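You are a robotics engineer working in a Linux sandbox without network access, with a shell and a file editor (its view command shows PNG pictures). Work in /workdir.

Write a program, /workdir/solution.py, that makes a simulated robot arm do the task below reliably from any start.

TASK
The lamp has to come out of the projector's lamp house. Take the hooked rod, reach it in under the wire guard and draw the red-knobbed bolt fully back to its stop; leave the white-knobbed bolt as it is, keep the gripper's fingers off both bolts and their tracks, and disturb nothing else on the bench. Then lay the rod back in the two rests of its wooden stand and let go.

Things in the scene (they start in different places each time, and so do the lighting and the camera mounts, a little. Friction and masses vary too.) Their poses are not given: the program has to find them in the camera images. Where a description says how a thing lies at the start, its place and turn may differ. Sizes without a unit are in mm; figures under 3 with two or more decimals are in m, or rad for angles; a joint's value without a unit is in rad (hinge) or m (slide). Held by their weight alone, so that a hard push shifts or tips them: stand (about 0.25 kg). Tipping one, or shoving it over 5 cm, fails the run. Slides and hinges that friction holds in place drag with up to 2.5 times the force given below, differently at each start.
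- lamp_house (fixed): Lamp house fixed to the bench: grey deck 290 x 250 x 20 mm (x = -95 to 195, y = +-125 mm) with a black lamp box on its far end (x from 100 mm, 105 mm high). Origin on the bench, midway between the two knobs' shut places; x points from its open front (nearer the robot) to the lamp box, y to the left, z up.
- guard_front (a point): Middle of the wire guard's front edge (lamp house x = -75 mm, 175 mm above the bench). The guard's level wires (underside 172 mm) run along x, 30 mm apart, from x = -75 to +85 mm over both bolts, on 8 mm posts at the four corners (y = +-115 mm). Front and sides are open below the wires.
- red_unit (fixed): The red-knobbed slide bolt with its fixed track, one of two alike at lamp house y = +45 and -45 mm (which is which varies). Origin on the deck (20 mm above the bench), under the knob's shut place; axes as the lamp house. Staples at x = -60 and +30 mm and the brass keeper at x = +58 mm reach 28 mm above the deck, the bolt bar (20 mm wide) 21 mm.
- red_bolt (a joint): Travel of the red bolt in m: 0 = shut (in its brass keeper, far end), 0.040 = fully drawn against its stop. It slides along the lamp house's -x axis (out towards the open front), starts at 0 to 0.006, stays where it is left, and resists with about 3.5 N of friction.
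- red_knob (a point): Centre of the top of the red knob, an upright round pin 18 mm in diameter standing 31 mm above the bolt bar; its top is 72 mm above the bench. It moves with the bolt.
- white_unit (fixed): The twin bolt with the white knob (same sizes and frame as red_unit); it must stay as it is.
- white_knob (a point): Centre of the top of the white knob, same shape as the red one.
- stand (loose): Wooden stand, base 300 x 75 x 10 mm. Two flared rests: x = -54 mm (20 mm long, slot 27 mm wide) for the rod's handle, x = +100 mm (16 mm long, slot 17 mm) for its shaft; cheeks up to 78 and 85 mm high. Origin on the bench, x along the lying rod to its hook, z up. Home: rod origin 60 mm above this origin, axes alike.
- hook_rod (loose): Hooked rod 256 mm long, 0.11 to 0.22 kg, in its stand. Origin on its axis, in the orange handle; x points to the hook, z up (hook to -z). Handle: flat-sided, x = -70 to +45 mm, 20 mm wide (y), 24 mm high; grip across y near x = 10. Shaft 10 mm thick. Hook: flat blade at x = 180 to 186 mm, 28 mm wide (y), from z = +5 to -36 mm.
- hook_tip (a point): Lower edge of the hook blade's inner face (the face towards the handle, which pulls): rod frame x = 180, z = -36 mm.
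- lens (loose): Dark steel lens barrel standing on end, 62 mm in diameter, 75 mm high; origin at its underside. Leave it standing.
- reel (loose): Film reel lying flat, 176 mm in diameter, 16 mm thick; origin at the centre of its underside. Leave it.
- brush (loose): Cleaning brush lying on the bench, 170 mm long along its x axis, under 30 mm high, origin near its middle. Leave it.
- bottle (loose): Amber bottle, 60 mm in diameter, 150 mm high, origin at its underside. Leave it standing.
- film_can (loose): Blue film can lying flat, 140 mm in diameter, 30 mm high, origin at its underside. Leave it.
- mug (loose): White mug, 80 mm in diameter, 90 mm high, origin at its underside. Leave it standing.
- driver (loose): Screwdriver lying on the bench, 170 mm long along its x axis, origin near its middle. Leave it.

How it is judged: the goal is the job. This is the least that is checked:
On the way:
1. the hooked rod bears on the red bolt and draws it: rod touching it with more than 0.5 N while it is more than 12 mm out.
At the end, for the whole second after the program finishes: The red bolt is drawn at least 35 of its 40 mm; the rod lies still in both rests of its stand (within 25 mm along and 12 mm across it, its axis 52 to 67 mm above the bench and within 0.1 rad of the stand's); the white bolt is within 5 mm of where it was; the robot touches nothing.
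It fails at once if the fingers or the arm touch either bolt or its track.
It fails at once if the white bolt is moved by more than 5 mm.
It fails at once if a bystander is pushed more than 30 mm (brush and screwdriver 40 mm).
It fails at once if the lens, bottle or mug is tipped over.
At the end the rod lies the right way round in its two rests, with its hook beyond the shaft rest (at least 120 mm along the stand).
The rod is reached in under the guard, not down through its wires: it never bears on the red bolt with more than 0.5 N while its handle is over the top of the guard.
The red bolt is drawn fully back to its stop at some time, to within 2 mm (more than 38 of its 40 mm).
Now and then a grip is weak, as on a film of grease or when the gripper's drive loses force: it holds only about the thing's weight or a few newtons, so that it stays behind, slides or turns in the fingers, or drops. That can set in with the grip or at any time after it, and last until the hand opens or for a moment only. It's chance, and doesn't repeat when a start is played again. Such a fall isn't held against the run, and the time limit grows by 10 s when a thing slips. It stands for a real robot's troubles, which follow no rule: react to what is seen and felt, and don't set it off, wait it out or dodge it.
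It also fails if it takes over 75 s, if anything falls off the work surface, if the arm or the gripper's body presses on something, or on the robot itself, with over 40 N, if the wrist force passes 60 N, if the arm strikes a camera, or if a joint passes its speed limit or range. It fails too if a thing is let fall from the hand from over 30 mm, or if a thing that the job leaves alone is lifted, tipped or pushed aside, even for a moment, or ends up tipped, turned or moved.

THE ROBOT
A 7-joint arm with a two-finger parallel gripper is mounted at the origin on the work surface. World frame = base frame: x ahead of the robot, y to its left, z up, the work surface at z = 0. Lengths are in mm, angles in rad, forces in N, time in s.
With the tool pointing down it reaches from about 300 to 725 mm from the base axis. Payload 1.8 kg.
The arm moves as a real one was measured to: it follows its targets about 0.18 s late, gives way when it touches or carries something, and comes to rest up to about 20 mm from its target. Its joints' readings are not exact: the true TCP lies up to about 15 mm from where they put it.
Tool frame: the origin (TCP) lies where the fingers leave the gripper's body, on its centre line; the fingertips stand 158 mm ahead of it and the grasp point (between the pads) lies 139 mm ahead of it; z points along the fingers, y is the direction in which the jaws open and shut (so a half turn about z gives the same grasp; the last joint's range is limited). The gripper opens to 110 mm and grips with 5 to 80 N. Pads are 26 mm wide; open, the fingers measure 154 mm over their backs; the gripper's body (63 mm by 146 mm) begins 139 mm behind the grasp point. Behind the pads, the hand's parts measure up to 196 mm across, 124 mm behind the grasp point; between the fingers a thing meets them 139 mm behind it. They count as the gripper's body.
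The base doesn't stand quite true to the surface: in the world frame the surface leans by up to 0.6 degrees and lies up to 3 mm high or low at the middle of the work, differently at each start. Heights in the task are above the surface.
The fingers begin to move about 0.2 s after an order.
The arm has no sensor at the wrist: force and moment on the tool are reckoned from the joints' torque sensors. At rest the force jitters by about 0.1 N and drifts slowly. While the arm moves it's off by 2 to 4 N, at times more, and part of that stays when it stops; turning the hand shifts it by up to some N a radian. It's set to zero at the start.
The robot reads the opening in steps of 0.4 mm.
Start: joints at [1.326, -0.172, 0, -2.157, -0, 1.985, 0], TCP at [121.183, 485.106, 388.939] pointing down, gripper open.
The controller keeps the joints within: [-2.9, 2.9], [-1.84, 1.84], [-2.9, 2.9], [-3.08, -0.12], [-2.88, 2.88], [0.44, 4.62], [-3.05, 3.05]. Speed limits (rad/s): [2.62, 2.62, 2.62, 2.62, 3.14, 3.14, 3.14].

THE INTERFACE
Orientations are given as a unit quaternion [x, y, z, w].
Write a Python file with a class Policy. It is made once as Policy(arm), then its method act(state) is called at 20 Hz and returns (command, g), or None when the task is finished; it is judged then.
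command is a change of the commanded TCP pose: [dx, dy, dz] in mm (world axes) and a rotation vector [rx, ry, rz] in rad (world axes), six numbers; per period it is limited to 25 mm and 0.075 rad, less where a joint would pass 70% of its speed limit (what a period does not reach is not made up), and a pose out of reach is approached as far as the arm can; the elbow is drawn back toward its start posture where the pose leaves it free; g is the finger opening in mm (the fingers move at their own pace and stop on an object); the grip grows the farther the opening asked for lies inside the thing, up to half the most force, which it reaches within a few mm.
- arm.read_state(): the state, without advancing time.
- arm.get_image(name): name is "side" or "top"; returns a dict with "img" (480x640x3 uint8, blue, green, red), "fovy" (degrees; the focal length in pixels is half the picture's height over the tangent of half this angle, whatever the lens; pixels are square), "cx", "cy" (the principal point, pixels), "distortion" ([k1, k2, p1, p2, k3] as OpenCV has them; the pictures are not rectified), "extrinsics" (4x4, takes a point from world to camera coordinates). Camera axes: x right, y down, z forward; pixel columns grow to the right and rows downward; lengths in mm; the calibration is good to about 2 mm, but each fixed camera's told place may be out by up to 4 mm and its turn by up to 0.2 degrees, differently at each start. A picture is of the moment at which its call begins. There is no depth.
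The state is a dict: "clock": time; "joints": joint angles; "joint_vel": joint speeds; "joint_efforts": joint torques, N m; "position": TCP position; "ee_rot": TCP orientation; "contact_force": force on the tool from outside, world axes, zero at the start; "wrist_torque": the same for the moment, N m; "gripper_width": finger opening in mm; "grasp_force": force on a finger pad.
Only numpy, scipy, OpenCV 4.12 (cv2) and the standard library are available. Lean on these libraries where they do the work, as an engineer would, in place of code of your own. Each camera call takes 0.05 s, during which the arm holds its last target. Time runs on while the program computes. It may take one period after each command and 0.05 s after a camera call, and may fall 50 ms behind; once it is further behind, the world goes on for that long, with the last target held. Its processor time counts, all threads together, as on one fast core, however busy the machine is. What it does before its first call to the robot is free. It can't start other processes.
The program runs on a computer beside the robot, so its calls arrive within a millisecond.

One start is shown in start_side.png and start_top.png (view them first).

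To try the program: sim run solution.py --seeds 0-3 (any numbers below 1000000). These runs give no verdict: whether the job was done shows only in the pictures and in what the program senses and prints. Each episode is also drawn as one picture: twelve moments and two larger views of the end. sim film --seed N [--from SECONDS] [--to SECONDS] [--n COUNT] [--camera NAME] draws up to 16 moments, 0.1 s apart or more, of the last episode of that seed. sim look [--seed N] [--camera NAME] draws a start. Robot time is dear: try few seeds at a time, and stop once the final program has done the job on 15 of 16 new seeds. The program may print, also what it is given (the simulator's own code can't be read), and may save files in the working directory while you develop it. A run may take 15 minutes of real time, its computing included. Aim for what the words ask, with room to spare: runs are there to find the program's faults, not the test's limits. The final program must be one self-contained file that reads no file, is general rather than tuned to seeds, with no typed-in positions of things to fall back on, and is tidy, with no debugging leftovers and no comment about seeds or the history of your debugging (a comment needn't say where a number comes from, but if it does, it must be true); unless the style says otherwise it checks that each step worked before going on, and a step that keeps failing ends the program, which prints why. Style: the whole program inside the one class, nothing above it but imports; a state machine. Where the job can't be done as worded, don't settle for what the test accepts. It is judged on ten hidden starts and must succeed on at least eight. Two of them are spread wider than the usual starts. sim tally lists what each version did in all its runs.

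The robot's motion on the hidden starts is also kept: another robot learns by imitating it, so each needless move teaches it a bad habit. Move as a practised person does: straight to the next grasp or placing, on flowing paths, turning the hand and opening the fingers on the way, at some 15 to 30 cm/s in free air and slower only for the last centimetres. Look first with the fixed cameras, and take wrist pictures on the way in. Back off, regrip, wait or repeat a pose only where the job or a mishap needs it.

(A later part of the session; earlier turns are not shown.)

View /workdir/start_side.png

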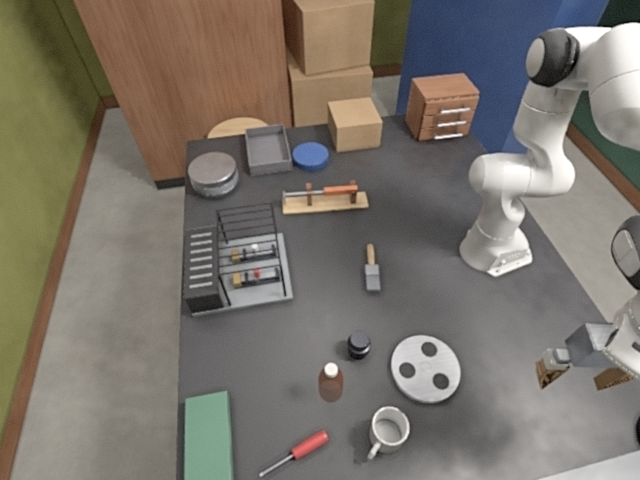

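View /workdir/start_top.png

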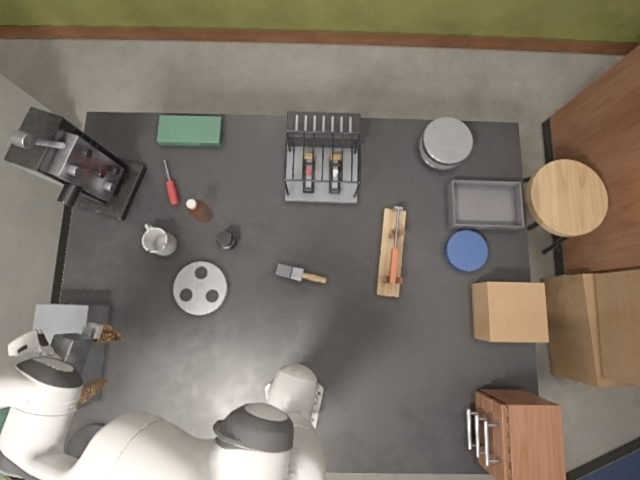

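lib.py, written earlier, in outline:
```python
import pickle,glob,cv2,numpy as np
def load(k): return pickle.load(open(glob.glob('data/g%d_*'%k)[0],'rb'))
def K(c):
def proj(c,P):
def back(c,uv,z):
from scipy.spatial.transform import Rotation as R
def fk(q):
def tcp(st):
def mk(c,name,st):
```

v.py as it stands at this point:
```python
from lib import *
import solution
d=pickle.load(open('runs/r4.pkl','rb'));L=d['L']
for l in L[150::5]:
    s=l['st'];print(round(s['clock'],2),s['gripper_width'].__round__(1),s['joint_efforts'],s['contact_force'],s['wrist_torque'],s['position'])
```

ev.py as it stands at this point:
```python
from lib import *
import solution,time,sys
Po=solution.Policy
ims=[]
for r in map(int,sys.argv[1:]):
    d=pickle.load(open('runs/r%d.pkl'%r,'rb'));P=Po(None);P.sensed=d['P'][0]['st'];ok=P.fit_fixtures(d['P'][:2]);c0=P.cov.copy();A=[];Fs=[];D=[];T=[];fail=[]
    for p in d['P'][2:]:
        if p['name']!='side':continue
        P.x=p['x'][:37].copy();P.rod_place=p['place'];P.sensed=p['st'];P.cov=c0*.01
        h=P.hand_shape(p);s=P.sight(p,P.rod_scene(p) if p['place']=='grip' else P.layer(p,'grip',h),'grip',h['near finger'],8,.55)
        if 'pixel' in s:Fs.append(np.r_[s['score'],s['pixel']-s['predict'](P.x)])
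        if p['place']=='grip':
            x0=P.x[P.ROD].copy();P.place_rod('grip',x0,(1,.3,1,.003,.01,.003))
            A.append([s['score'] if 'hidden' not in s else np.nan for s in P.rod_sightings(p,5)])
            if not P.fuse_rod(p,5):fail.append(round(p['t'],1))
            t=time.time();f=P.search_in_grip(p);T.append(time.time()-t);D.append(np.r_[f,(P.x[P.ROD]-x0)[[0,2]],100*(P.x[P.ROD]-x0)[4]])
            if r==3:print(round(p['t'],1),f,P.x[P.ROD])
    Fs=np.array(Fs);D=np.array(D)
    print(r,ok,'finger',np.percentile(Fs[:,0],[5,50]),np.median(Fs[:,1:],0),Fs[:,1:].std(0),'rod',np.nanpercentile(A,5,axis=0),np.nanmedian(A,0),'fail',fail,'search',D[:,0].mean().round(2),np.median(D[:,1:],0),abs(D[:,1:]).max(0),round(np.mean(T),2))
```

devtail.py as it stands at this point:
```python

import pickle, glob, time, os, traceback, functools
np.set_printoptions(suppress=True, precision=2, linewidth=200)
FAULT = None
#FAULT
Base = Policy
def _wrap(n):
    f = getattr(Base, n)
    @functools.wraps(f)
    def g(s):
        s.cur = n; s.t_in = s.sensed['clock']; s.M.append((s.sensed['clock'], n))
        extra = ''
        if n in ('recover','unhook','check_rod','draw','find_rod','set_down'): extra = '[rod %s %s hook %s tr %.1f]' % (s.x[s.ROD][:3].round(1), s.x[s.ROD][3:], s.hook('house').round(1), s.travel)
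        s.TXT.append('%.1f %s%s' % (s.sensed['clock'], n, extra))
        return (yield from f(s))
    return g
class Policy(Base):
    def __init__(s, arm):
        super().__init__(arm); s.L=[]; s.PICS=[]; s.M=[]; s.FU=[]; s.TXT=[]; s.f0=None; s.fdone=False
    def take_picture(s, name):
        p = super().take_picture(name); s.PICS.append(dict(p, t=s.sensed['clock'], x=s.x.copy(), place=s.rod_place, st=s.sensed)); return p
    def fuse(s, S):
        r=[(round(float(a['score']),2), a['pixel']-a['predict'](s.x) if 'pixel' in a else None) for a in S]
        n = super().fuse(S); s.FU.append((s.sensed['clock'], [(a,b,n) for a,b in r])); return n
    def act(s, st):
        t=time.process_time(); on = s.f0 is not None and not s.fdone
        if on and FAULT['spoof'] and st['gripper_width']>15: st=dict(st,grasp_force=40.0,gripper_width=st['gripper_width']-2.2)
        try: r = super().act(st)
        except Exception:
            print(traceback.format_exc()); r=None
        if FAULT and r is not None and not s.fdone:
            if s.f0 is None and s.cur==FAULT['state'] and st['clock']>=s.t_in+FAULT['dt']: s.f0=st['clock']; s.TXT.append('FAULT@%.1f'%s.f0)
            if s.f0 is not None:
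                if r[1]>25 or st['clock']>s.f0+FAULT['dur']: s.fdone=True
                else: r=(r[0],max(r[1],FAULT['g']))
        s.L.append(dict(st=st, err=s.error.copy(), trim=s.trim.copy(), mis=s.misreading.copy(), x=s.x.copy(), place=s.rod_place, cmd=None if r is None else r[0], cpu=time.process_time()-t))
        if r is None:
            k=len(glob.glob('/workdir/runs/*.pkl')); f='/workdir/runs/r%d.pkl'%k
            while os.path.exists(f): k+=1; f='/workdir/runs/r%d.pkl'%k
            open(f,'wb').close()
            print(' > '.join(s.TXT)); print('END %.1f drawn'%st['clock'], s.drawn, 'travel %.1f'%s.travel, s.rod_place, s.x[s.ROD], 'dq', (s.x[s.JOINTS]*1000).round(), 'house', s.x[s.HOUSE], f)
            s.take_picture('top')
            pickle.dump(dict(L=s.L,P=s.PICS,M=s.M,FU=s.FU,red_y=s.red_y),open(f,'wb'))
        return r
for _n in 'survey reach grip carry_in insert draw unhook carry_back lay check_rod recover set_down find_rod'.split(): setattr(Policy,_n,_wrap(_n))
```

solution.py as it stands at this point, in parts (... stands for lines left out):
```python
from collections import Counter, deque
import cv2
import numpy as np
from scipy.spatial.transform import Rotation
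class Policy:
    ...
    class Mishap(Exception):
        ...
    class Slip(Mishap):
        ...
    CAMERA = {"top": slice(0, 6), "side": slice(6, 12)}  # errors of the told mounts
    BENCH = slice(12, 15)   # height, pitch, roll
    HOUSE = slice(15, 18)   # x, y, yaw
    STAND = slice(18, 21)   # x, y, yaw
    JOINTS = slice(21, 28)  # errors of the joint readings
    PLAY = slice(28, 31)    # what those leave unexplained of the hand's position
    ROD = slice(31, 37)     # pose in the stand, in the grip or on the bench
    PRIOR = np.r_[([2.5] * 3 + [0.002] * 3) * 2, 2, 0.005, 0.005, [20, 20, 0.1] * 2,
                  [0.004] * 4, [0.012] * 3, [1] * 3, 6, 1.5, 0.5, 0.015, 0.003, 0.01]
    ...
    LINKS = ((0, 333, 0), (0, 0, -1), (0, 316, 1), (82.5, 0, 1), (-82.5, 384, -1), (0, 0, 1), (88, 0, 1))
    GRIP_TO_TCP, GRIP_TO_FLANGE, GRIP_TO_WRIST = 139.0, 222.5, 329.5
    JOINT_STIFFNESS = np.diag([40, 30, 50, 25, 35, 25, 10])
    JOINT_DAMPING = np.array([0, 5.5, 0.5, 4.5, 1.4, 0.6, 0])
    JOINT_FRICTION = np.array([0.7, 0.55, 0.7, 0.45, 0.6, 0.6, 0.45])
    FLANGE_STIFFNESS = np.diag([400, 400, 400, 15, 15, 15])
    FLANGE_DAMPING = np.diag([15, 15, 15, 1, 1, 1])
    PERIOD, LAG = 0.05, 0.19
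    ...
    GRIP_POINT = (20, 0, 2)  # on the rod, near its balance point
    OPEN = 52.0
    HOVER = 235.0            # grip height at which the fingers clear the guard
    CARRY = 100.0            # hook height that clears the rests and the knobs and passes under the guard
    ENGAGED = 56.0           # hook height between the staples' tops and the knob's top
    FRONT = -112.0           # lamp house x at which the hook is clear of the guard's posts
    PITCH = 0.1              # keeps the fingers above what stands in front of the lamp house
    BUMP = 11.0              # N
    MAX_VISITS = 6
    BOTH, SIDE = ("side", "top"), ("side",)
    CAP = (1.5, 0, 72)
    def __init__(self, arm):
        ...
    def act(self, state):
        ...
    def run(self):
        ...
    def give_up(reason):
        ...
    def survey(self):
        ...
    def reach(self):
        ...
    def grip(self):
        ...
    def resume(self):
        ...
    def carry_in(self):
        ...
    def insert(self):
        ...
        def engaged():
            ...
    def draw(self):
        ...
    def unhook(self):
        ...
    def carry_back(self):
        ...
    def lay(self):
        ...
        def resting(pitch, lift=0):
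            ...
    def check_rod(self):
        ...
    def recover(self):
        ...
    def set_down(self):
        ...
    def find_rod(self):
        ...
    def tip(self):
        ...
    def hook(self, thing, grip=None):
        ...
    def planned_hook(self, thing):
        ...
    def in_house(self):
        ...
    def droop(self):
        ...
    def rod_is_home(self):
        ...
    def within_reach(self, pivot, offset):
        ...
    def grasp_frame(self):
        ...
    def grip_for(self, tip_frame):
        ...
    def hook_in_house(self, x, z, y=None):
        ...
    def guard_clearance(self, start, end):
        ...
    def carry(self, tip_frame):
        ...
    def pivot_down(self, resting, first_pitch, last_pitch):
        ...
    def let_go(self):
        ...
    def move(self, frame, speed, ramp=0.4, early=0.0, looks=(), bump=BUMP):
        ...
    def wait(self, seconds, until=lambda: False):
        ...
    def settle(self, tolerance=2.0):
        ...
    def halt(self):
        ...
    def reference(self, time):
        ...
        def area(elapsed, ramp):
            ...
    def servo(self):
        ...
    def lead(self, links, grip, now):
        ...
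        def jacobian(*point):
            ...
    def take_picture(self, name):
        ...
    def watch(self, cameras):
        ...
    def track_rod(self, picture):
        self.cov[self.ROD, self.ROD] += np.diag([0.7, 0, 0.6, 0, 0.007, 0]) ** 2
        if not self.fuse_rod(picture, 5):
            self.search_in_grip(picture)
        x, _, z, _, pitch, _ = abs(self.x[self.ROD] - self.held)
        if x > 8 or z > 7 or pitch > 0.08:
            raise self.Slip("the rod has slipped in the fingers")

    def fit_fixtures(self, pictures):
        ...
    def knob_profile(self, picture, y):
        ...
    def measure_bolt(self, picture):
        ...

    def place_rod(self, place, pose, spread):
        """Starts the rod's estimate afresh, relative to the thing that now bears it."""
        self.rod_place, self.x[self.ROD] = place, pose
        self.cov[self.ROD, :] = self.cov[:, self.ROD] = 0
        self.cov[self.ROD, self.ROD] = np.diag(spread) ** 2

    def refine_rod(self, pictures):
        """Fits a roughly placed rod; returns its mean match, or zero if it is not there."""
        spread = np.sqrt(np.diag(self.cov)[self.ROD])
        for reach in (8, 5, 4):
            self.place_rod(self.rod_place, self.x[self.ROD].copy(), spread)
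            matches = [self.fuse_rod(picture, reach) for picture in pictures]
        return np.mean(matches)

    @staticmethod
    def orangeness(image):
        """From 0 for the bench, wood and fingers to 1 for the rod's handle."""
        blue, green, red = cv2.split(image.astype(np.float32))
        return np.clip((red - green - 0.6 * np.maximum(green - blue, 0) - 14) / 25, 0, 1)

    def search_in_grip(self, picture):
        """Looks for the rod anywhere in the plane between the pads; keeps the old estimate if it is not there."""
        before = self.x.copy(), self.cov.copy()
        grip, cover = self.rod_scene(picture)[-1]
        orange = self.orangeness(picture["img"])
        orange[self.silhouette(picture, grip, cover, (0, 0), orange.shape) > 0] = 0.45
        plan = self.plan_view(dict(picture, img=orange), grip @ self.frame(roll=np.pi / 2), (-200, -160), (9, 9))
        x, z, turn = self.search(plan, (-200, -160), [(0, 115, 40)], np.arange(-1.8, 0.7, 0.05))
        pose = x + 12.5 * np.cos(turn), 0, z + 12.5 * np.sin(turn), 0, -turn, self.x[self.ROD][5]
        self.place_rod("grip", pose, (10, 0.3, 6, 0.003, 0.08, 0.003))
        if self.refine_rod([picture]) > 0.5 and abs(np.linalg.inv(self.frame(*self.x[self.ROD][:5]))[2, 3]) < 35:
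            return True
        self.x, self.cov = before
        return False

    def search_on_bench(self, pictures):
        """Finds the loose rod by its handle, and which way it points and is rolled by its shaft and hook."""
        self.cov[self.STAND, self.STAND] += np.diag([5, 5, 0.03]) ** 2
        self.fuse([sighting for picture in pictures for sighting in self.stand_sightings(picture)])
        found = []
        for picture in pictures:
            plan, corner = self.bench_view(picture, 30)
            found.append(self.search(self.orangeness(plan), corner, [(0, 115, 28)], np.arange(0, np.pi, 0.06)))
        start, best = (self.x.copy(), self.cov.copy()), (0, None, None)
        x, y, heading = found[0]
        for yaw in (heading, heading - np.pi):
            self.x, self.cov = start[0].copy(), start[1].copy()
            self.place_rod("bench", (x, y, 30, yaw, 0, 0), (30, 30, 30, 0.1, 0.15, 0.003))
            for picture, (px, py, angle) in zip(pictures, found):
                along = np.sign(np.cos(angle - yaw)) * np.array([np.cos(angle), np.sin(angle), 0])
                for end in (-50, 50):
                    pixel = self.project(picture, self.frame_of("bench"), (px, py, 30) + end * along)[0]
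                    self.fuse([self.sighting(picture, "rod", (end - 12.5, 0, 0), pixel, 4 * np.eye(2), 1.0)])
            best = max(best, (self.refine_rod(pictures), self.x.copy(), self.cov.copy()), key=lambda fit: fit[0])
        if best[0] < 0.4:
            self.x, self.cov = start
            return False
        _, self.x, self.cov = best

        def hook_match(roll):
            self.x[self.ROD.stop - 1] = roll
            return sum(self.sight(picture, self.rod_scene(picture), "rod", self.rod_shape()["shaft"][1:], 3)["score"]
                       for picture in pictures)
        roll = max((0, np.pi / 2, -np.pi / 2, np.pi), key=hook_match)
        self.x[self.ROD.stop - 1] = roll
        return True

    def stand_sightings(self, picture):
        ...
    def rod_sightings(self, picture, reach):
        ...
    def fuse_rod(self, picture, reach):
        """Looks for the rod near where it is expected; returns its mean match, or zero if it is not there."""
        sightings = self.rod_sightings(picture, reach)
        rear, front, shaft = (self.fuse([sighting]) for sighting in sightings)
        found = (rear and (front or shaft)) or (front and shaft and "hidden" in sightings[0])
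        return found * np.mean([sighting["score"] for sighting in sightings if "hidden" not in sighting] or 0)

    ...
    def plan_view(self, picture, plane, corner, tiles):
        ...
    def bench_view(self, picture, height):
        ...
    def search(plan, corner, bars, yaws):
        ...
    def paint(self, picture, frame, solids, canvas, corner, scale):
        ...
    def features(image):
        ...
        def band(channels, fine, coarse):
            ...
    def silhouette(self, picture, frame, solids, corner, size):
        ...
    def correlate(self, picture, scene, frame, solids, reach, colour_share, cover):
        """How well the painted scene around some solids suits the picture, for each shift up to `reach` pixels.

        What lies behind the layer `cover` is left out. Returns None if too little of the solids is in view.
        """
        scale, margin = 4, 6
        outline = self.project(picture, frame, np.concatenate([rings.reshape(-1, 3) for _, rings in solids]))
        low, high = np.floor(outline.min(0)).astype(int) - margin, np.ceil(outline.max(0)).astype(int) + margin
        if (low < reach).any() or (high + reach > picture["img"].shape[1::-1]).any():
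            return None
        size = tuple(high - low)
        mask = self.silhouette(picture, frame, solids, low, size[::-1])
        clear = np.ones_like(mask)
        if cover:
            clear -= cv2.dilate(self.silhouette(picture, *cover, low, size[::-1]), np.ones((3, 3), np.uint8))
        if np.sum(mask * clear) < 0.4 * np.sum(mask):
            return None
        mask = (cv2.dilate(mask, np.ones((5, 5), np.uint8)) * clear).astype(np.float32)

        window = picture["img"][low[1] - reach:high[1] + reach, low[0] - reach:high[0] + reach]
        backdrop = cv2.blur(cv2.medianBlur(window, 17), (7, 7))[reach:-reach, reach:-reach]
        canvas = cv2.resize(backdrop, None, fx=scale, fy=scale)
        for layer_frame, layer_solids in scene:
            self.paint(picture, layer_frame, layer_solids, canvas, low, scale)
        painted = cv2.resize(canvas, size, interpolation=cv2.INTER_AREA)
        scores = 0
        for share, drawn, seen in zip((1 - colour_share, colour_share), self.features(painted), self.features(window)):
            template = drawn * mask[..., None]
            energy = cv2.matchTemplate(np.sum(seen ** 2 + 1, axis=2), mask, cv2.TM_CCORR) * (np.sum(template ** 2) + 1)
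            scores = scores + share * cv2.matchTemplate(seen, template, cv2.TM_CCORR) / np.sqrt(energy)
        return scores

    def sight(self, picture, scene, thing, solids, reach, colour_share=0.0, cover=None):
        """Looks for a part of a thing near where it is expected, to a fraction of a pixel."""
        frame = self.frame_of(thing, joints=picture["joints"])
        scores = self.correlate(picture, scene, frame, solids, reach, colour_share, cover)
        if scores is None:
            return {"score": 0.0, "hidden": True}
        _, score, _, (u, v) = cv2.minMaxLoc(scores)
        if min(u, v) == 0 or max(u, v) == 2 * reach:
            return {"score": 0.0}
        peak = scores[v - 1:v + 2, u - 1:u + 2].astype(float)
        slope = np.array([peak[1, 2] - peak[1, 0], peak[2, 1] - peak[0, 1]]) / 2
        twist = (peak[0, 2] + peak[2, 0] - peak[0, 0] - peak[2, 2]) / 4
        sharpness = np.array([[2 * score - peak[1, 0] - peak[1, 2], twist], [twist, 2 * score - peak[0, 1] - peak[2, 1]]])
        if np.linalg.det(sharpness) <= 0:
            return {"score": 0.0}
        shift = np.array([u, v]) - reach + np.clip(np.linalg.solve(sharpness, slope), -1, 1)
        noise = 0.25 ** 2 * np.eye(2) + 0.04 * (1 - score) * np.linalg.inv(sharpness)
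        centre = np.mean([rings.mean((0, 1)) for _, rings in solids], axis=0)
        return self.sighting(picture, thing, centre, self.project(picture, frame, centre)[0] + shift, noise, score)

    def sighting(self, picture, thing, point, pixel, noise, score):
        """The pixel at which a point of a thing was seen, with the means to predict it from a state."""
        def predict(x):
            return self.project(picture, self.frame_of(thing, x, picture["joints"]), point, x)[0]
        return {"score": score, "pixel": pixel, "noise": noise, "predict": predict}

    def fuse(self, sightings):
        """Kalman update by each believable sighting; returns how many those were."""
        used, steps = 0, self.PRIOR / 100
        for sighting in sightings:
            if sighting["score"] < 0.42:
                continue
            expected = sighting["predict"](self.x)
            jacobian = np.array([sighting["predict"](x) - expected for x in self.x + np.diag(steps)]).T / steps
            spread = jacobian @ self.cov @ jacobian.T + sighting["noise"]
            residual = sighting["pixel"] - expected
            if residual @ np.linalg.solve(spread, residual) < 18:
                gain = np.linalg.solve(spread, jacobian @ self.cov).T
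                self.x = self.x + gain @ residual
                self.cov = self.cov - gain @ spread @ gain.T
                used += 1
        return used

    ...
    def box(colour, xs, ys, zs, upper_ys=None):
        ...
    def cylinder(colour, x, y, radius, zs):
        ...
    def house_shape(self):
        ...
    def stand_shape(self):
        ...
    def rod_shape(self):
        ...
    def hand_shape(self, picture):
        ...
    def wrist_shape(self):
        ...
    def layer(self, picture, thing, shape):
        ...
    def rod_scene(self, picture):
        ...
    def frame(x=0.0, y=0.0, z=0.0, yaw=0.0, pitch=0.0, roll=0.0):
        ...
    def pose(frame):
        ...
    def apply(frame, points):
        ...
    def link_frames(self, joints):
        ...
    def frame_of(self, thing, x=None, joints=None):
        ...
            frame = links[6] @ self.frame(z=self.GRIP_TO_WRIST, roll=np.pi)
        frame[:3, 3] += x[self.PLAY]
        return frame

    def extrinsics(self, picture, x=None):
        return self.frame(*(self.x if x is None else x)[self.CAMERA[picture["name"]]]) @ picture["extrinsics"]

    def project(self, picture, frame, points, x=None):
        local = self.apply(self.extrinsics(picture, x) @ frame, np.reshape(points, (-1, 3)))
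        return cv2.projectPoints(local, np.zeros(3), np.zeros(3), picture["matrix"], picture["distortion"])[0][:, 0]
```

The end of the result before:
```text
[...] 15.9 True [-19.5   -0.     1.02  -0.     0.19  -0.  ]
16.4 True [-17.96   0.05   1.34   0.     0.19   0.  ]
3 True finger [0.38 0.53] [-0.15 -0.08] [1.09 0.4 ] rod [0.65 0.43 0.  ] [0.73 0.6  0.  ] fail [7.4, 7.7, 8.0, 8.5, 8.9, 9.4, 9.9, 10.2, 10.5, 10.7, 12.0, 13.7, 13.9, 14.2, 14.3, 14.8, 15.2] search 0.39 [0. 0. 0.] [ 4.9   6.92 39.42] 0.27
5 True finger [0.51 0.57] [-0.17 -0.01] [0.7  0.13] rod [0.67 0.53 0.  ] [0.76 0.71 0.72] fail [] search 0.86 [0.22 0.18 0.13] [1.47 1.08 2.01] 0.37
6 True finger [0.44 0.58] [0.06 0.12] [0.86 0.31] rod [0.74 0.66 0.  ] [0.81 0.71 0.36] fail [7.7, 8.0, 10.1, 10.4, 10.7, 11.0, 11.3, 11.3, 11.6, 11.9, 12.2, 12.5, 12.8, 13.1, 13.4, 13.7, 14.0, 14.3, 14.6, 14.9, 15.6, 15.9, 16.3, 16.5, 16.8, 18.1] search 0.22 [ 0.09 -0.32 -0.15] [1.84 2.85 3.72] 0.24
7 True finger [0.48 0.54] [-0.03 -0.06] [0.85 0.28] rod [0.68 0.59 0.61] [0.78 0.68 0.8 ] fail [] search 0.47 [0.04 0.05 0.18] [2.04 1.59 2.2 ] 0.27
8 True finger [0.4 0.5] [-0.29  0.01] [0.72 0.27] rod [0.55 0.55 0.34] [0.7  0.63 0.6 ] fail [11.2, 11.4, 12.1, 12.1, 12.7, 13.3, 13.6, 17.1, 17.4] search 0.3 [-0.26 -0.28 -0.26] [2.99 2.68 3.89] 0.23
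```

```bash
cd /workdir; python3 - <<'E'
s=open('solution.py').read()
a='''        _, score, _, (u, v) = cv2.minMaxLoc(scores)
        if min(u, v) == 0'''
assert a in s
s=s.replace(a,'''        scores = scores - 0.05 * np.sum((np.indices(scores.shape) / reach - 1) ** 2, axis=0)  # settles ties along edges
'''+a)
open('solution.py','w').write(s)
E
cat > v.py <<'E'
from lib import *
import solution,cProfile
Po=solution.Policy;ims=[]
for r,ts in((3,(8,8.5,9.4,10.5,13.9)),(6,(7.7,10.4,13.1)),(7,(7,11,16)),(8,(7,11.4,13.3)),(1,(7,10))):
    d=pickle.load(open('runs/r%d.pkl'%r,'rb'));P=Po(None)
    for t in ts:
        p=min([p for p in d['P'] if p['name']=='side'],key=lambda p:abs(p['t']-t));P.x=p['x'][:37].copy();P.rod_place='grip';P.sensed=p['st'];P.cov=np.diag(P.PRIOR**2)*.001
        grip, cover = P.rod_scene(p)[-1];o=P.orangeness(p['img']);o[P.silhouette(p,grip,cover,(0,0),o.shape)>0]=.45
        pl=grip@P.frame(roll=np.pi/2);a=P.plan_view(p,pl,(-200,-160),(9,9));b=P.plan_view(dict(p,img=o),pl,(-200,-160),(9,9))
        x,z,turn=P.search(b,(-200,-160),[(0,115,40)],np.arange(-1.8,.7,.05))
        print(r,t,np.array([x+12.5*np.cos(turn),z+12.5*np.sin(turn),-turn]),P.x[P.ROD][[0,2,4]],np.array([s['score'] for s in P.rod_sightings(p,5)]),P.search_in_grip(p),P.x[P.ROD][[0,2,4]])
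        ims.append(np.rot90(np.vstack([a,cv2.cvtColor(b*255,cv2.COLOR_GRAY2BGR)]).astype(np.uint8)).copy())
cv2.imwrite('a.png',tile(ims,2))
cProfile.run('for i in range(10):P.search_in_grip(p)',sort='cumtime')
E
python3 v.py | head -50
```

View /workdir/a.png

```text
3 8 [-16.49   7.13   0.4 ] [-11.23   2.18   0.01] [0.65 0.41 0.  ] True [-13.02   3.21   0.4 ]
3 8.5 [-12.49   3.13   0.4 ] [-11.38   2.17   0.01] [0.7  0.   0.27] False [-11.38   2.17   0.01]
3 9.4 [ 0.25 -9.52 -0.2 ] [-11.23   3.31   0.01] [0.53 0.   0.11] False [-11.23   3.31   0.01]
3 10.5 [-15.75   1.52   0.2 ] [-10.93   5.2    0.01] [0.74 0.   0.12] False [-10.93   5.2    0.01]
3 13.9 [-24.49  -8.87   0.4 ] [-12.69   6.53   0.01] [0.68 0.   0.06] False [-12.69   6.53   0.01]
6 7.7 [-23.52   4.62  -0.05] [-20.41   0.48   0.  ] [0.85 0.   0.26] False [-20.41   0.48   0.  ]
6 10.4 [-27.75 -10.48   0.2 ] [-20.5    0.47  -0.01] [0.82 0.   0.  ] False [-20.5    0.47  -0.01]
6 13.1 [-27.75 -14.48   0.2 ] [-19.4    0.38  -0.01] [0.83 0.   0.  ] False [-19.4    0.38  -0.01]
7 7 [-23.56  -1.25   0.1 ] [-20.82  -1.74  -0.01] [0.77 0.7  0.86] True [-19.41  -0.66   0.01]
7 11 [-31.75 -10.48   0.2 ] [-21.46  -2.44   0.  ] [0.68 0.   0.8 ] False [-21.46  -2.44   0.  ]
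7 16 [-27.56  -5.25   0.1 ] [-21.22  -3.57  -0.02] [0.83 0.69 0.88] True [-21.    -3.09  -0.02]
8 7 [-23.56   2.75   0.1 ] [-21.3    0.27   0.01] [0.79 0.74 0.84] True [-21.1   -0.81   0.01]
8 11.4 [-28.26 -12.29   0.35] [-20.77   0.19   0.03] [0.7  0.   0.41] False [-20.77   0.19   0.03]
8 13.3 [-28.26 -12.29   0.35] [-17.17  -0.41   0.03] [0.7  0.   0.39] False [-17.17  -0.41   0.03]
1 7 [-15.56  -1.25   0.1 ] [-11.12  -2.03   0.  ] [0.75 0.69 0.58] False [-11.12  -2.03   0.  ]
1 10 [-15.52   4.62  -0.05] [-14.39  -1.37  -0.  ] [0.7  0.54 0.37] False [-14.39  -1.37  -0.  ]
         265033 function calls (262243 primitive calls) in 3.497 seconds

   Ordered by: cumulative time

   ncalls  tottime  percall  cumtime  percall filename:lineno(function)
        1    0.000    0.000    3.497    3.497 {built-in method builtins.exec}
        1    0.000    0.000    3.497    3.497 <string>:1(<module>)
       10    0.006    0.001    3.497    0.350 solution.py:575(search_in_grip)
       10    0.001    0.000    3.206    0.321 solution.py:561(refine_rod)
       30    0.001    0.000    3.204    0.107 solution.py:634(fuse_rod)
       30    0.001    0.000    2.052    0.068 solution.py:627(rod_sightings)
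       90    0.018    0.000    2.028    0.023 solution.py:739(sight)
       90    0.055    0.001    1.915    0.021 solution.py:707(correlate)
      860    1.329    0.002    1.329    0.002 {matchTemplate}
      120    0.000    0.000    1.148    0.010 solution.py:637(<genexpr>)
       90    0.032    0.000    1.148    0.013 solution.py:766(fuse)
     2660    0.009    0.000    1.102    0.000 solution.py:762(predict)
     3640    0.052    0.000    0.990    0.000 solution.py:907(project)
     3640    0.773    0.000    0.773    0.000 {projectPoints}
5660/2870    0.080    0.000    0.431    0.000 solution.py:884(frame_of)
     2870    0.148    0.000    0.281    0.000 solution.py:876(link_frames)
      270    0.074    0.000    0.278    0.001 solution.py:670(paint)
       10    0.049    0.005    0.194    0.019 solution.py:654(search)
      190    0.012    0.000    0.178    0.001 solution.py:700(silhouette)
    31280    0.128    0.000    0.128    0.000 {built-in method numpy.array}
     9620    0.081    0.000    0.125    0.000 solution.py:860(frame)
     3950    0.043    0.000    0.097    0.000 solution.py:904(extrinsics)
       10    0.026    0.003    0.057    0.006 solution.py:569(orangeness)
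      180    0.002    0.000    0.049    0.000 solution.py:691(features)
     3640    0.042    0.000    0.045    0.000 solution.py:872(apply)
     1400    0.012    0.000    0.042    0.000 fromnumeric.py:69(_wrapreduction)
      360    0.003    0.000    0.042    0.000 solution.py:696(band)
     5300    0.011    0.000    0.039    0.000 fromnumeric.py:51(_wrapfunc)
      900    0.008    0.000    0.039    0.000 fromnumeric.py:2338(sum)
```

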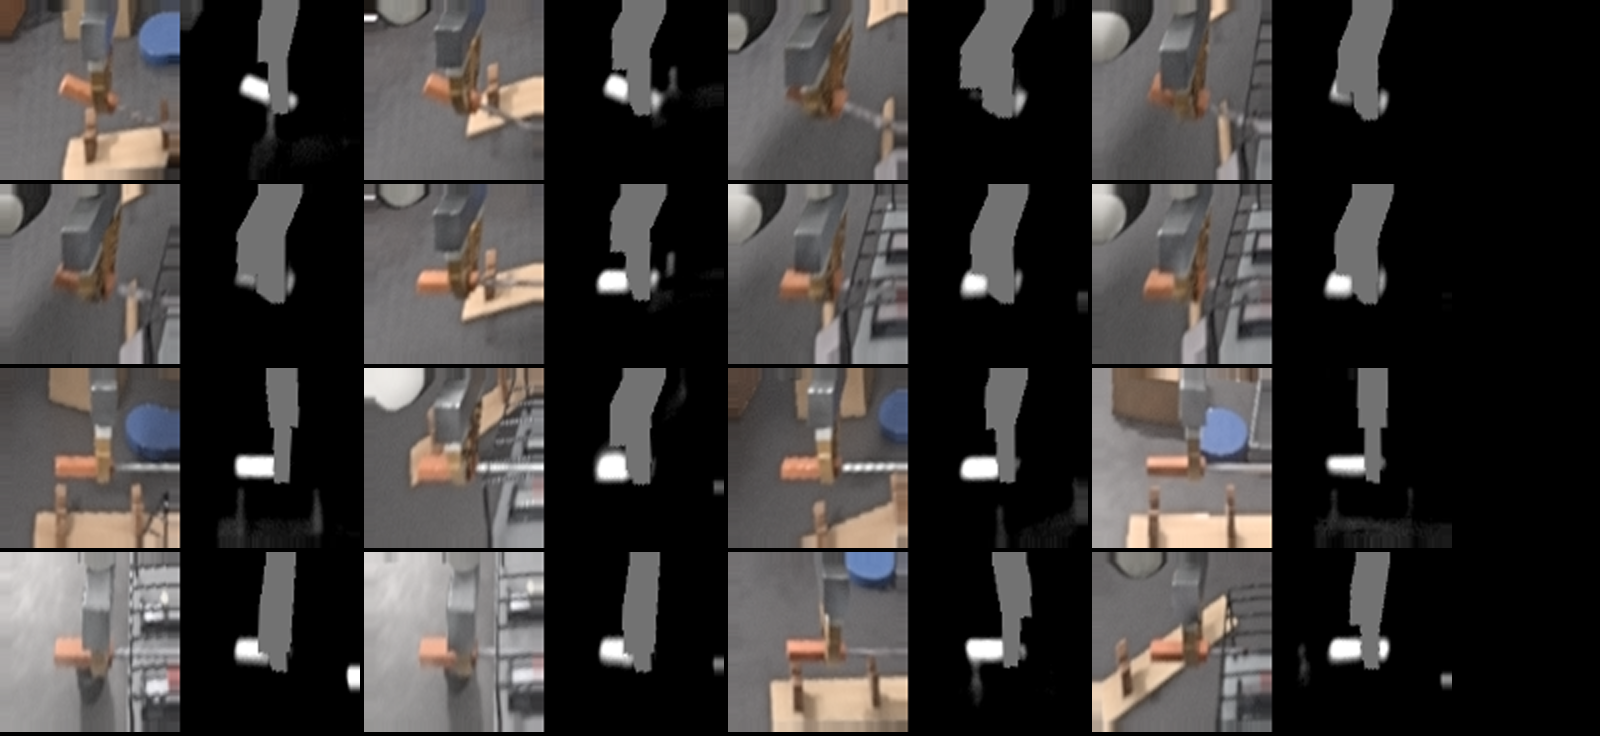

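```bash
cd /workdir; cat > ed.py <<'E'
class Ed:
    def __init__(s): s.s=open('/workdir/solution.py').read()
    def rep(s,a,b):
        assert a in s.s,a
        s.s=s.s.replace(a,b)
    def between(s,a,b,new):
        i=s.s.index(a);j=s.s.index(b,i);s.s=s.s[:i]+new+s.s[j:]
    def save(s): open('/workdir/solution.py','w').write(s.s)
E
python3 - <<'E'
from ed import *
e=Ed()
e.between("    def search_in_grip","    def search_on_bench",'''    def search_in_grip(self, picture):
        """Tries every pitch and place of the rod between the pads; keeps the old estimate if none suits."""
        before = self.x.copy(), self.cov.copy()
        grip, cover = self.rod_scene(picture)[-1]
        grey = cv2.cvtColor(picture["img"], cv2.COLOR_BGR2GRAY)
        ridges = np.minimum(cv2.morphologyEx(grey, cv2.MORPH_TOPHAT, np.ones((7, 7))) / np.float32(40), 1)
        evidence = cv2.merge([self.orangeness(picture["img"]) - 0.4, ridges])
        evidence[self.silhouette(picture, grip, cover, (0, 0), grey.shape) > 0] = 0

        xs, zs = np.meshgrid(np.arange(-90, 181, 4), np.arange(-20, 21, 4), indexing="ij")
        handle = np.where(abs(xs + 12.5) < 57.5, 1, -1.0 * (xs < 60)) * np.exp(-(zs / 16) ** 2)
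        shaft = (xs > 55) * (np.exp(-(zs / 5) ** 2) - 0.5 * np.exp(-(zs / 10) ** 2))
        pattern = cv2.merge([handle, 1.5 * shaft]).astype(np.float32)
        fits = []
        for pitch in np.arange(-0.6, 1.8, 0.03):
            plane = grip @ self.frame(pitch=pitch) @ self.frame(roll=np.pi / 2)
            scores = cv2.matchTemplate(self.plan_view(dict(picture, img=evidence), plane, (-150, -60), (11, 3)), pattern, cv2.TM_CCORR)
            x, z = 4.0 * np.indices(scores.shape) - np.reshape((60, 40), (2, 1, 1))
            scores -= ((z + self.GRIP_POINT[2]) / 5) ** 2
            best = np.argmax(scores)
            fits.append((scores.flat[best], x.flat[best], z.flat[best], pitch))
        _, x, z, pitch = max(fits)
        pose = *self.apply(self.frame(pitch=pitch), (x, 0, z)), 0, pitch, self.x[self.ROD][5]
        self.place_rod("grip", pose, (7, 0.3, 3, 0.003, 0.04, 0.003))
        if self.refine_rod([picture], (6, 4)):
            return True
        self.x, self.cov = before
        return False

''')
e.rep("def refine_rod(self, pictures):","def refine_rod(self, pictures, reaches=(8, 5, 4)):");e.rep("for reach in (8, 5, 4):","for reach in reaches:")
e.rep('''        rear, front, shaft = (self.fuse([sighting]) for sighting in sightings)
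        found = (rear and (front or shaft)) or (front and shaft and "hidden" in sightings[0])
        return found * np.mean([sighting["score"] for sighting in sightings if "hidden" not in sighting] or 0)''','''        in_view = [sighting for sighting in sightings if "hidden" not in sighting]
        if not self.fuse(in_view[:1]):
            return 0.0
        self.fuse(in_view[1:])
        return np.mean([sighting["score"] for sighting in in_view])''')
e.rep('''        def predict(x):
            return self.project(picture, self.frame_of(thing, x, picture["joints"]), point, x)[0]
''','''        def predict(states):
            return self.to_pixels(picture, np.array([
                self.apply(self.extrinsics(picture, x) @ self.frame_of(thing, x, picture["joints"]), point) for x in states]))
''')
e.rep("predict it from a state","predict it from states")
e.rep('''            expected = sighting["predict"](self.x)
            jacobian = np.array([sighting["predict"](x) - expected for x in self.x + np.diag(steps)]).T / steps
''','''            expected, *nudged = sighting["predict"]([self.x, *(self.x + np.diag(steps))])
            jacobian = (nudged - expected).T / steps
''')
e.s=e.s[:e.s.index("    def project(")]+'''    def project(self, picture, frame, points):
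        return self.to_pixels(picture, self.apply(self.extrinsics(picture) @ frame, np.reshape(points, (-1, 3))))

    @staticmethod
    def to_pixels(picture, points):
        return cv2.projectPoints(points, np.zeros(3), np.zeros(3), picture["matrix"], picture["distortion"])[0][:, 0]
'''
e.rep('''            template = drawn * mask[..., None]
            energy = cv2.matchTemplate(np.sum(seen ** 2 + 1, axis=2), mask, cv2.TM_CCORR) * (np.sum(template ** 2) + 1)
            scores = scores + share * cv2.matchTemplate(seen, template, cv2.TM_CCORR) / np.sqrt(energy)
''','''            if share:
                template = drawn * mask[..., None]
                energy = cv2.matchTemplate(np.sum(seen ** 2 + 1, axis=2), mask, cv2.TM_CCORR) * (np.sum(template ** 2) + 1)
                scores = scores + share * cv2.matchTemplate(seen, template, cv2.TM_CCORR) / np.sqrt(energy)
''')
e.save()
E
sed -i "s/s\['predict'\](P.x)/s['predict']([P.x])[0]/" ev.py; sed -i "s/a\['predict'\](s.x)/a['predict']([s.x])[0]/" devtail.py
for r in "0 1" "2 3" "5 6" "7 8"; do python3 ev.py $r > "ev_$r.txt" & done; wait; cat ev_*.txt
```

```text
0 True finger [0.59 0.64] [-0.31 -0.02] [0.85 0.29] rod [0.72 0.71 0.64] [0.82 0.75 0.8 ] fail [] search 1.0 [0.16 0.18 0.19] [1.47 1.69 2.97] 0.95
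1 True finger [0.29 0.44] [-0.41 -0.16] [1.22 0.5 ] rod [0.7  0.54 0.25] [0.76 0.64 0.43] fail [] search 1.0 [-0.78  0.3  -0.19] [3.1  1.75 3.31] 0.91
2 True finger [0.43 0.53] [-0.19 -0.07] [1.07 0.33] rod [0.75 0.56 0.67] [0.82 0.63 0.79] fail [] search 1.0 [-0.1  -0.05 -0.68] [0.91 1.69 4.5 ] 0.75
6.8 True [-9.57  0.04  0.38 -0.    0.   -0.  ]
7.0 True [-10.54   0.05  -0.18  -0.     0.    -0.  ]
7.3 True [-12.77   0.01   0.59   0.     0.1   -0.  ]
7.4 True [-13.61   0.01   2.62  -0.     0.26  -0.  ]
7.7 True [-13.01   0.02   3.54  -0.     0.4   -0.  ]
8.0 True [-13.14   0.02   3.67   0.     0.39  -0.  ]
8.5 True [-12.97   0.02   4.15  -0.     0.38  -0.  ]
8.9 True [-10.76  -0.05   4.84   0.     0.4    0.  ]
9.4 True [-11.82   0.01   4.25   0.     0.4    0.  ]
9.9 False [-10.97  -0.13   3.52   0.     0.01  -0.  ]
10.2 False [-11.05  -0.15   4.37   0.     0.01  -0.  ]
10.5 False [-11.82  -0.38   6.87   0.     0.02  -0.  ]
10.7 True [-16.82  -0.02   0.2    0.     0.16  -0.  ]
12.0 True [-22.33   0.    -9.24  -0.    -0.18  -0.  ]
13.7 True [-21.06   0.01  -1.14   0.     0.06   0.  ]
13.9 False [-13.11  -0.36   7.78   0.     0.02  -0.  ]
14.2 True [-19.14  -0.08   1.01   0.     0.15   0.  ]
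14.3 True [-17.89  -0.05   1.13   0.     0.17   0.  ]
14.8 True [-16.61   0.03   2.19  -0.     0.18  -0.  ]
15.2 True [-18.23   0.02   1.44  -0.     0.16  -0.  ]
15.7 True [-18.68   0.03   1.48  -0.     0.18  -0.  ]
15.9 True [-19.19   0.02   1.48  -0.     0.18  -0.  ]
16.4 True [-17.95   0.04   1.37   0.     0.19   0.  ]
3 True finger [0.38 0.53] [-0.15 -0.08] [1.06 0.39] rod [0.62 0.41 0.  ] [0.71 0.59 0.12] fail [7.4, 7.7, 8.0, 8.5, 8.9, 9.4, 9.9, 10.2, 12.0, 14.3] search 0.83 [-1.91  0.   14.92] [11.19 15.76 39.58] 0.76
5 True finger [0.51 0.57] [-0.17 -0.01] [0.68 0.13] rod [0.67 0.53 0.43] [0.76 0.71 0.72] fail [] search 1.0 [0.29 0.45 0.1 ] [1.55 2.42 6.46] 0.83
6 True finger [0.44 0.58] [0.06 0.12] [0.84 0.3 ] rod [0.73 0.66 0.  ] [0.81 0.7  0.36] fail [] search 1.0 [-0.41  0.06 -1.13] [ 2.16  5.06 10.49] 0.82
7 True finger [0.48 0.54] [-0.03 -0.06] [0.83 0.28] rod [0.68 0.59 0.61] [0.78 0.68 0.8 ] fail [] search 1.0 [-0.13 -0.12  0.32] [16.64  1.53  2.55] 0.72
8 True finger [0.4 0.5] [-0.29  0.02] [0.7  0.27] rod [0.55 0.54 0.38] [0.69 0.63 0.6 ] fail [] search 1.0 [-0.55 -0.92 -1.86] [3.31 3.06 5.73] 0.88
```

```bash
cd /workdir; python3 - <<'E'
from ed import *
e=Ed()
e.between("        grey = cv2.cvtColor(picture","        if self.refine_rod([picture], (6, 4))",'''        orange = self.orangeness(picture["img"]) - 0.4
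        grey = cv2.cvtColor(picture["img"], cv2.COLOR_BGR2GRAY)
        ridges = np.minimum(cv2.morphologyEx(grey, cv2.MORPH_TOPHAT, np.ones((7, 7))) / np.float32(40), 1)
        evidence = cv2.merge([orange, ridges])
        evidence[self.silhouette(picture, grip, cover, (0, 0), grey.shape) > 0] = 0
        plan = self.plan_view(dict(picture, img=evidence), grip @ self.frame(roll=np.pi / 2), (-240, -240), (13, 13))

        xs, zs = np.meshgrid(np.arange(-92, 181, 4), np.arange(-20, 21, 4), indexing="ij")
        handle = np.where(abs(xs + 12.5) < 57.5, 1, -1.0 * (xs < 60)) * np.exp(-(zs / 16) ** 2)
        shaft = (xs > 55) * (np.exp(-(zs / 5) ** 2) - 0.5 * np.exp(-(zs / 10) ** 2))
        pattern = cv2.merge([handle, 1.5 * shaft]).astype(np.float32)
        slides, sinks, pitches = np.arange(-48, 69, 4), np.arange(-28, 17, 4), np.arange(-0.6, 1.8, 0.04)
        scores = []
        for pitch in pitches:
            turned = cv2.warpAffine(plan, cv2.getRotationMatrix2D((60, 60), -np.degrees(pitch), 1), plan.shape[:2])
            windows = np.lib.stride_tricks.sliding_window_view(turned[25:123, 48:70], pattern.shape)[:, :, 0]
            scores.append(np.einsum("ijklm,klm->ij", windows, pattern))
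        old_sink = -np.linalg.inv(self.frame(*self.x[self.ROD][:5]))[2, 3]
        scores = np.array(scores) - ((sinks - old_sink) / 5) ** 2
        i, j, k = np.unravel_index(np.argmax(scores), scores.shape)
        offset = slides[j], 0, old_sink if abs(sinks[k] - old_sink) < 9 else sinks[k]
        pose = *self.apply(self.frame(pitch=pitches[i]), offset), 0, pitches[i], self.x[self.ROD][5]
        self.place_rod("grip", pose, (7, 0.3, 1.5 + 7 * abs(np.sin(pitches[i])), 0.003, 0.06, 0.003))
''')
e.save()
E
for r in "0 1" "2 3" "5 6" "7 8"; do python3 ev.py $r > "ev_$r.txt" & done; wait; cat ev_*.txt
```

```text
0 True finger [0.59 0.64] [-0.31 -0.02] [0.85 0.29] rod [0.72 0.71 0.64] [0.82 0.75 0.8 ] fail [] search 1.0 [0.21 0.25 0.38] [1.43 1.49 2.59] 0.24
1 True finger [0.29 0.44] [-0.41 -0.16] [1.22 0.5 ] rod [0.7  0.54 0.25] [0.76 0.64 0.43] fail [] search 1.0 [-0.92  0.04 -0.47] [3.07 1.22 3.38] 0.17
2 True finger [0.43 0.53] [-0.19 -0.07] [1.07 0.33] rod [0.75 0.56 0.67] [0.82 0.63 0.79] fail [] search 1.0 [-0.02 -0.13 -0.36] [0.89 1.33 3.04] 0.23
6.8 True [-9.19 -0.03 -0.12  0.   -0.01 -0.  ]
7.0 True [-10.06  -0.    -0.55   0.    -0.01  -0.  ]
7.3 True [-12.38  -0.05   2.29   0.     0.04  -0.  ]
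7.4 False [-11.07  -0.06   0.79  -0.     0.    -0.  ]
7.7 False [-11.11  -0.07   2.2    0.     0.01  -0.  ]
8.0 False [-11.23  -0.07   2.18   0.     0.01  -0.  ]
8.5 False [-11.38  -0.07   2.17   0.     0.01  -0.  ]
8.9 False [-11.38  -0.06   2.     0.     0.01  -0.  ]
9.4 False [-11.23  -0.11   3.31   0.     0.01  -0.  ]
9.9 True [-14.41  -0.17  13.64   0.    -0.13  -0.  ]
10.2 False [-11.05  -0.15   4.37   0.     0.01  -0.  ]
10.5 True [-17.28  -0.14  14.44   0.    -0.21  -0.  ]
10.7 True [-15.38  -0.12   8.29   0.    -0.03  -0.  ]
12.0 False [-11.14  -0.21   6.51   0.     0.01  -0.  ]
13.7 True [-20.32   0.01   5.11  -0.    -0.06  -0.  ]
13.9 True [-20.74  -0.14  12.79   0.    -0.12  -0.  ]
14.2 True [-18.37  -0.11   8.25   0.    -0.05  -0.  ]
14.3 True [-18.25  -0.11   8.19   0.    -0.04  -0.  ]
14.8 True [-18.81  -0.11  10.75   0.    -0.06  -0.  ]
15.2 True [-17.81  -0.09  11.04   0.    -0.05  -0.  ]
15.7 True [-17.84  -0.05   7.91   0.     0.01  -0.  ]
15.9 True [-17.92  -0.06   9.     0.    -0.02  -0.  ]
16.4 True [-17.82  -0.05   8.03   0.     0.01  -0.  ]
3 True finger [0.38 0.53] [-0.15 -0.08] [1.06 0.39] rod [0.62 0.41 0.  ] [0.71 0.59 0.12] fail [7.4, 7.7, 8.0, 8.5, 8.9, 9.4, 9.9, 10.2, 12.0, 14.3] search 0.65 [-2.63  0.37 -0.73] [ 8.43 10.11 21.93] 0.23
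5 True finger [0.51 0.57] [-0.17 -0.01] [0.68 0.13] rod [0.67 0.53 0.43] [0.76 0.71 0.72] fail [] search 1.0 [0.16 0.25 0.26] [1.78 1.08 4.19] 0.24
6 True finger [0.44 0.58] [0.06 0.12] [0.84 0.3 ] rod [0.73 0.66 0.  ] [0.81 0.7  0.36] fail [] search 1.0 [ 0.15 -0.59 -0.19] [1.52 3.82 7.47] 0.18
7 True finger [0.48 0.54] [-0.03 -0.06] [0.83 0.28] rod [0.68 0.59 0.61] [0.78 0.68 0.8 ] fail [] search 1.0 [0.17 0.09 0.6 ] [12.77  1.22  2.26] 0.21
8 True finger [0.4 0.5] [-0.29  0.02] [0.7  0.27] rod [0.55 0.54 0.38] [0.69 0.63 0.6 ] fail [] search 1.0 [-0.49 -0.77 -1.52] [3.81 2.55 4.59] 0.2
```

```bash
cd /workdir; python3 - <<'E'
from ed import *
e=Ed()
e.rep("-np.degrees(pitch)","np.degrees(pitch)")
e.rep('''        x, _, z, _, pitch, _ = abs(self.x[self.ROD] - self.held)
        if x > 8 or z > 7 or pitch > 0.08:
''','''        change = self.frame(*self.x[self.ROD]) - self.frame(*self.held)
        butt, nose = np.linalg.norm(self.apply(change, [(-70, 0, 0), (180, 0, 0)]), axis=1)
        if butt > 8 or nose > 14:
''')
e.save()
E
for r in "0 1" "2 3" "5 6" "7 8"; do python3 ev.py $r > "ev_$r.txt" & done; wait; cat ev_*.txt
```

```text
0 True finger [0.59 0.64] [-0.31 -0.02] [0.85 0.29] rod [0.72 0.71 0.64] [0.82 0.75 0.8 ] fail [] search 1.0 [0.21 0.21 0.36] [1.43 1.49 3.21] 0.25
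1 True finger [0.29 0.44] [-0.41 -0.16] [1.22 0.5 ] rod [0.7  0.54 0.25] [0.76 0.64 0.43] fail [] search 1.0 [-0.92  0.01 -0.41] [3.07 1.22 3.38] 0.27
2 True finger [0.43 0.53] [-0.19 -0.07] [1.07 0.33] rod [0.75 0.56 0.67] [0.82 0.63 0.79] fail [] search 1.0 [-0.22 -0.13 -0.47] [0.89 1.34 4.16] 0.23
6.8 True [-9.65 -0.01 -0.01 -0.    0.   -0.  ]
7.0 True [-10.63   0.02  -0.43  -0.     0.    -0.  ]
7.3 True [-12.75   0.03   0.71  -0.     0.1   -0.  ]
7.4 True [-13.57   0.01   2.6   -0.     0.26  -0.  ]
7.7 True [-11.22   0.07   2.93   0.     0.39   0.  ]
8.0 True [-13.07   0.01   4.85  -0.     0.37  -0.  ]
8.5 True [-12.83   0.02   4.47  -0.     0.37  -0.  ]
8.9 True [-10.53   0.01   4.62   0.     0.4    0.  ]
9.4 True [-10.16   0.01   7.54   0.     0.43   0.  ]
9.9 False [-10.97  -0.13   3.52   0.     0.01  -0.  ]
10.2 False [-11.05  -0.15   4.37   0.     0.01  -0.  ]
10.5 False [-11.82  -0.38   6.87   0.     0.02  -0.  ]
10.7 True [-15.5    0.07   6.52  -0.     0.08  -0.  ]
12.0 True [-22.87   0.12  -2.3   -0.    -0.28  -0.  ]
13.7 True [-19.53   0.06   5.94  -0.    -0.04  -0.  ]
13.9 False [-13.11  -0.36   7.78   0.     0.02  -0.  ]
14.2 True [-36.83   0.02  11.21   0.     0.21   0.  ]
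14.3 True [-16.91   0.02  10.09   0.     0.24   0.  ]
14.8 True [-14.93   0.07   7.97   0.     0.23   0.  ]
15.2 True [-17.36   0.07   6.05  -0.     0.07  -0.  ]
15.7 True [-18.     0.11   2.47  -0.     0.16  -0.  ]
15.9 True [-19.05   0.09   1.83  -0.     0.18  -0.  ]
16.4 True [-18.03   0.11   1.74   0.     0.19   0.  ]
3 True finger [0.38 0.53] [-0.15 -0.08] [1.06 0.39] rod [0.62 0.41 0.  ] [0.71 0.59 0.12] fail [7.4, 7.7, 8.0, 8.5, 8.9, 9.4, 9.9, 10.2, 12.0, 14.3] search 0.83 [-1.8   0.73 14.5 ] [23.74  8.81 41.99] 0.2
5 True finger [0.51 0.57] [-0.17 -0.01] [0.68 0.13] rod [0.67 0.53 0.43] [0.76 0.71 0.72] fail [] search 1.0 [0.19 0.29 0.11] [1.78 1.08 2.88] 0.26
6 True finger [0.44 0.58] [0.06 0.12] [0.84 0.3 ] rod [0.73 0.66 0.  ] [0.81 0.7  0.36] fail [] search 1.0 [-0.21 -0.72 -1.42] [1.68 2.04 5.64] 0.18
7 True finger [0.48 0.54] [-0.03 -0.06] [0.83 0.28] rod [0.68 0.59 0.61] [0.78 0.68 0.8 ] fail [] search 1.0 [-0.04 -0.08  0.3 ] [12.77  1.18  2.47] 0.21
8 True finger [0.4 0.5] [-0.29  0.02] [0.7  0.27] rod [0.55 0.54 0.38] [0.69 0.63 0.6 ] fail [] search 1.0 [-0.84 -0.98 -1.68] [3.81 2.55 4.68] 0.23
```

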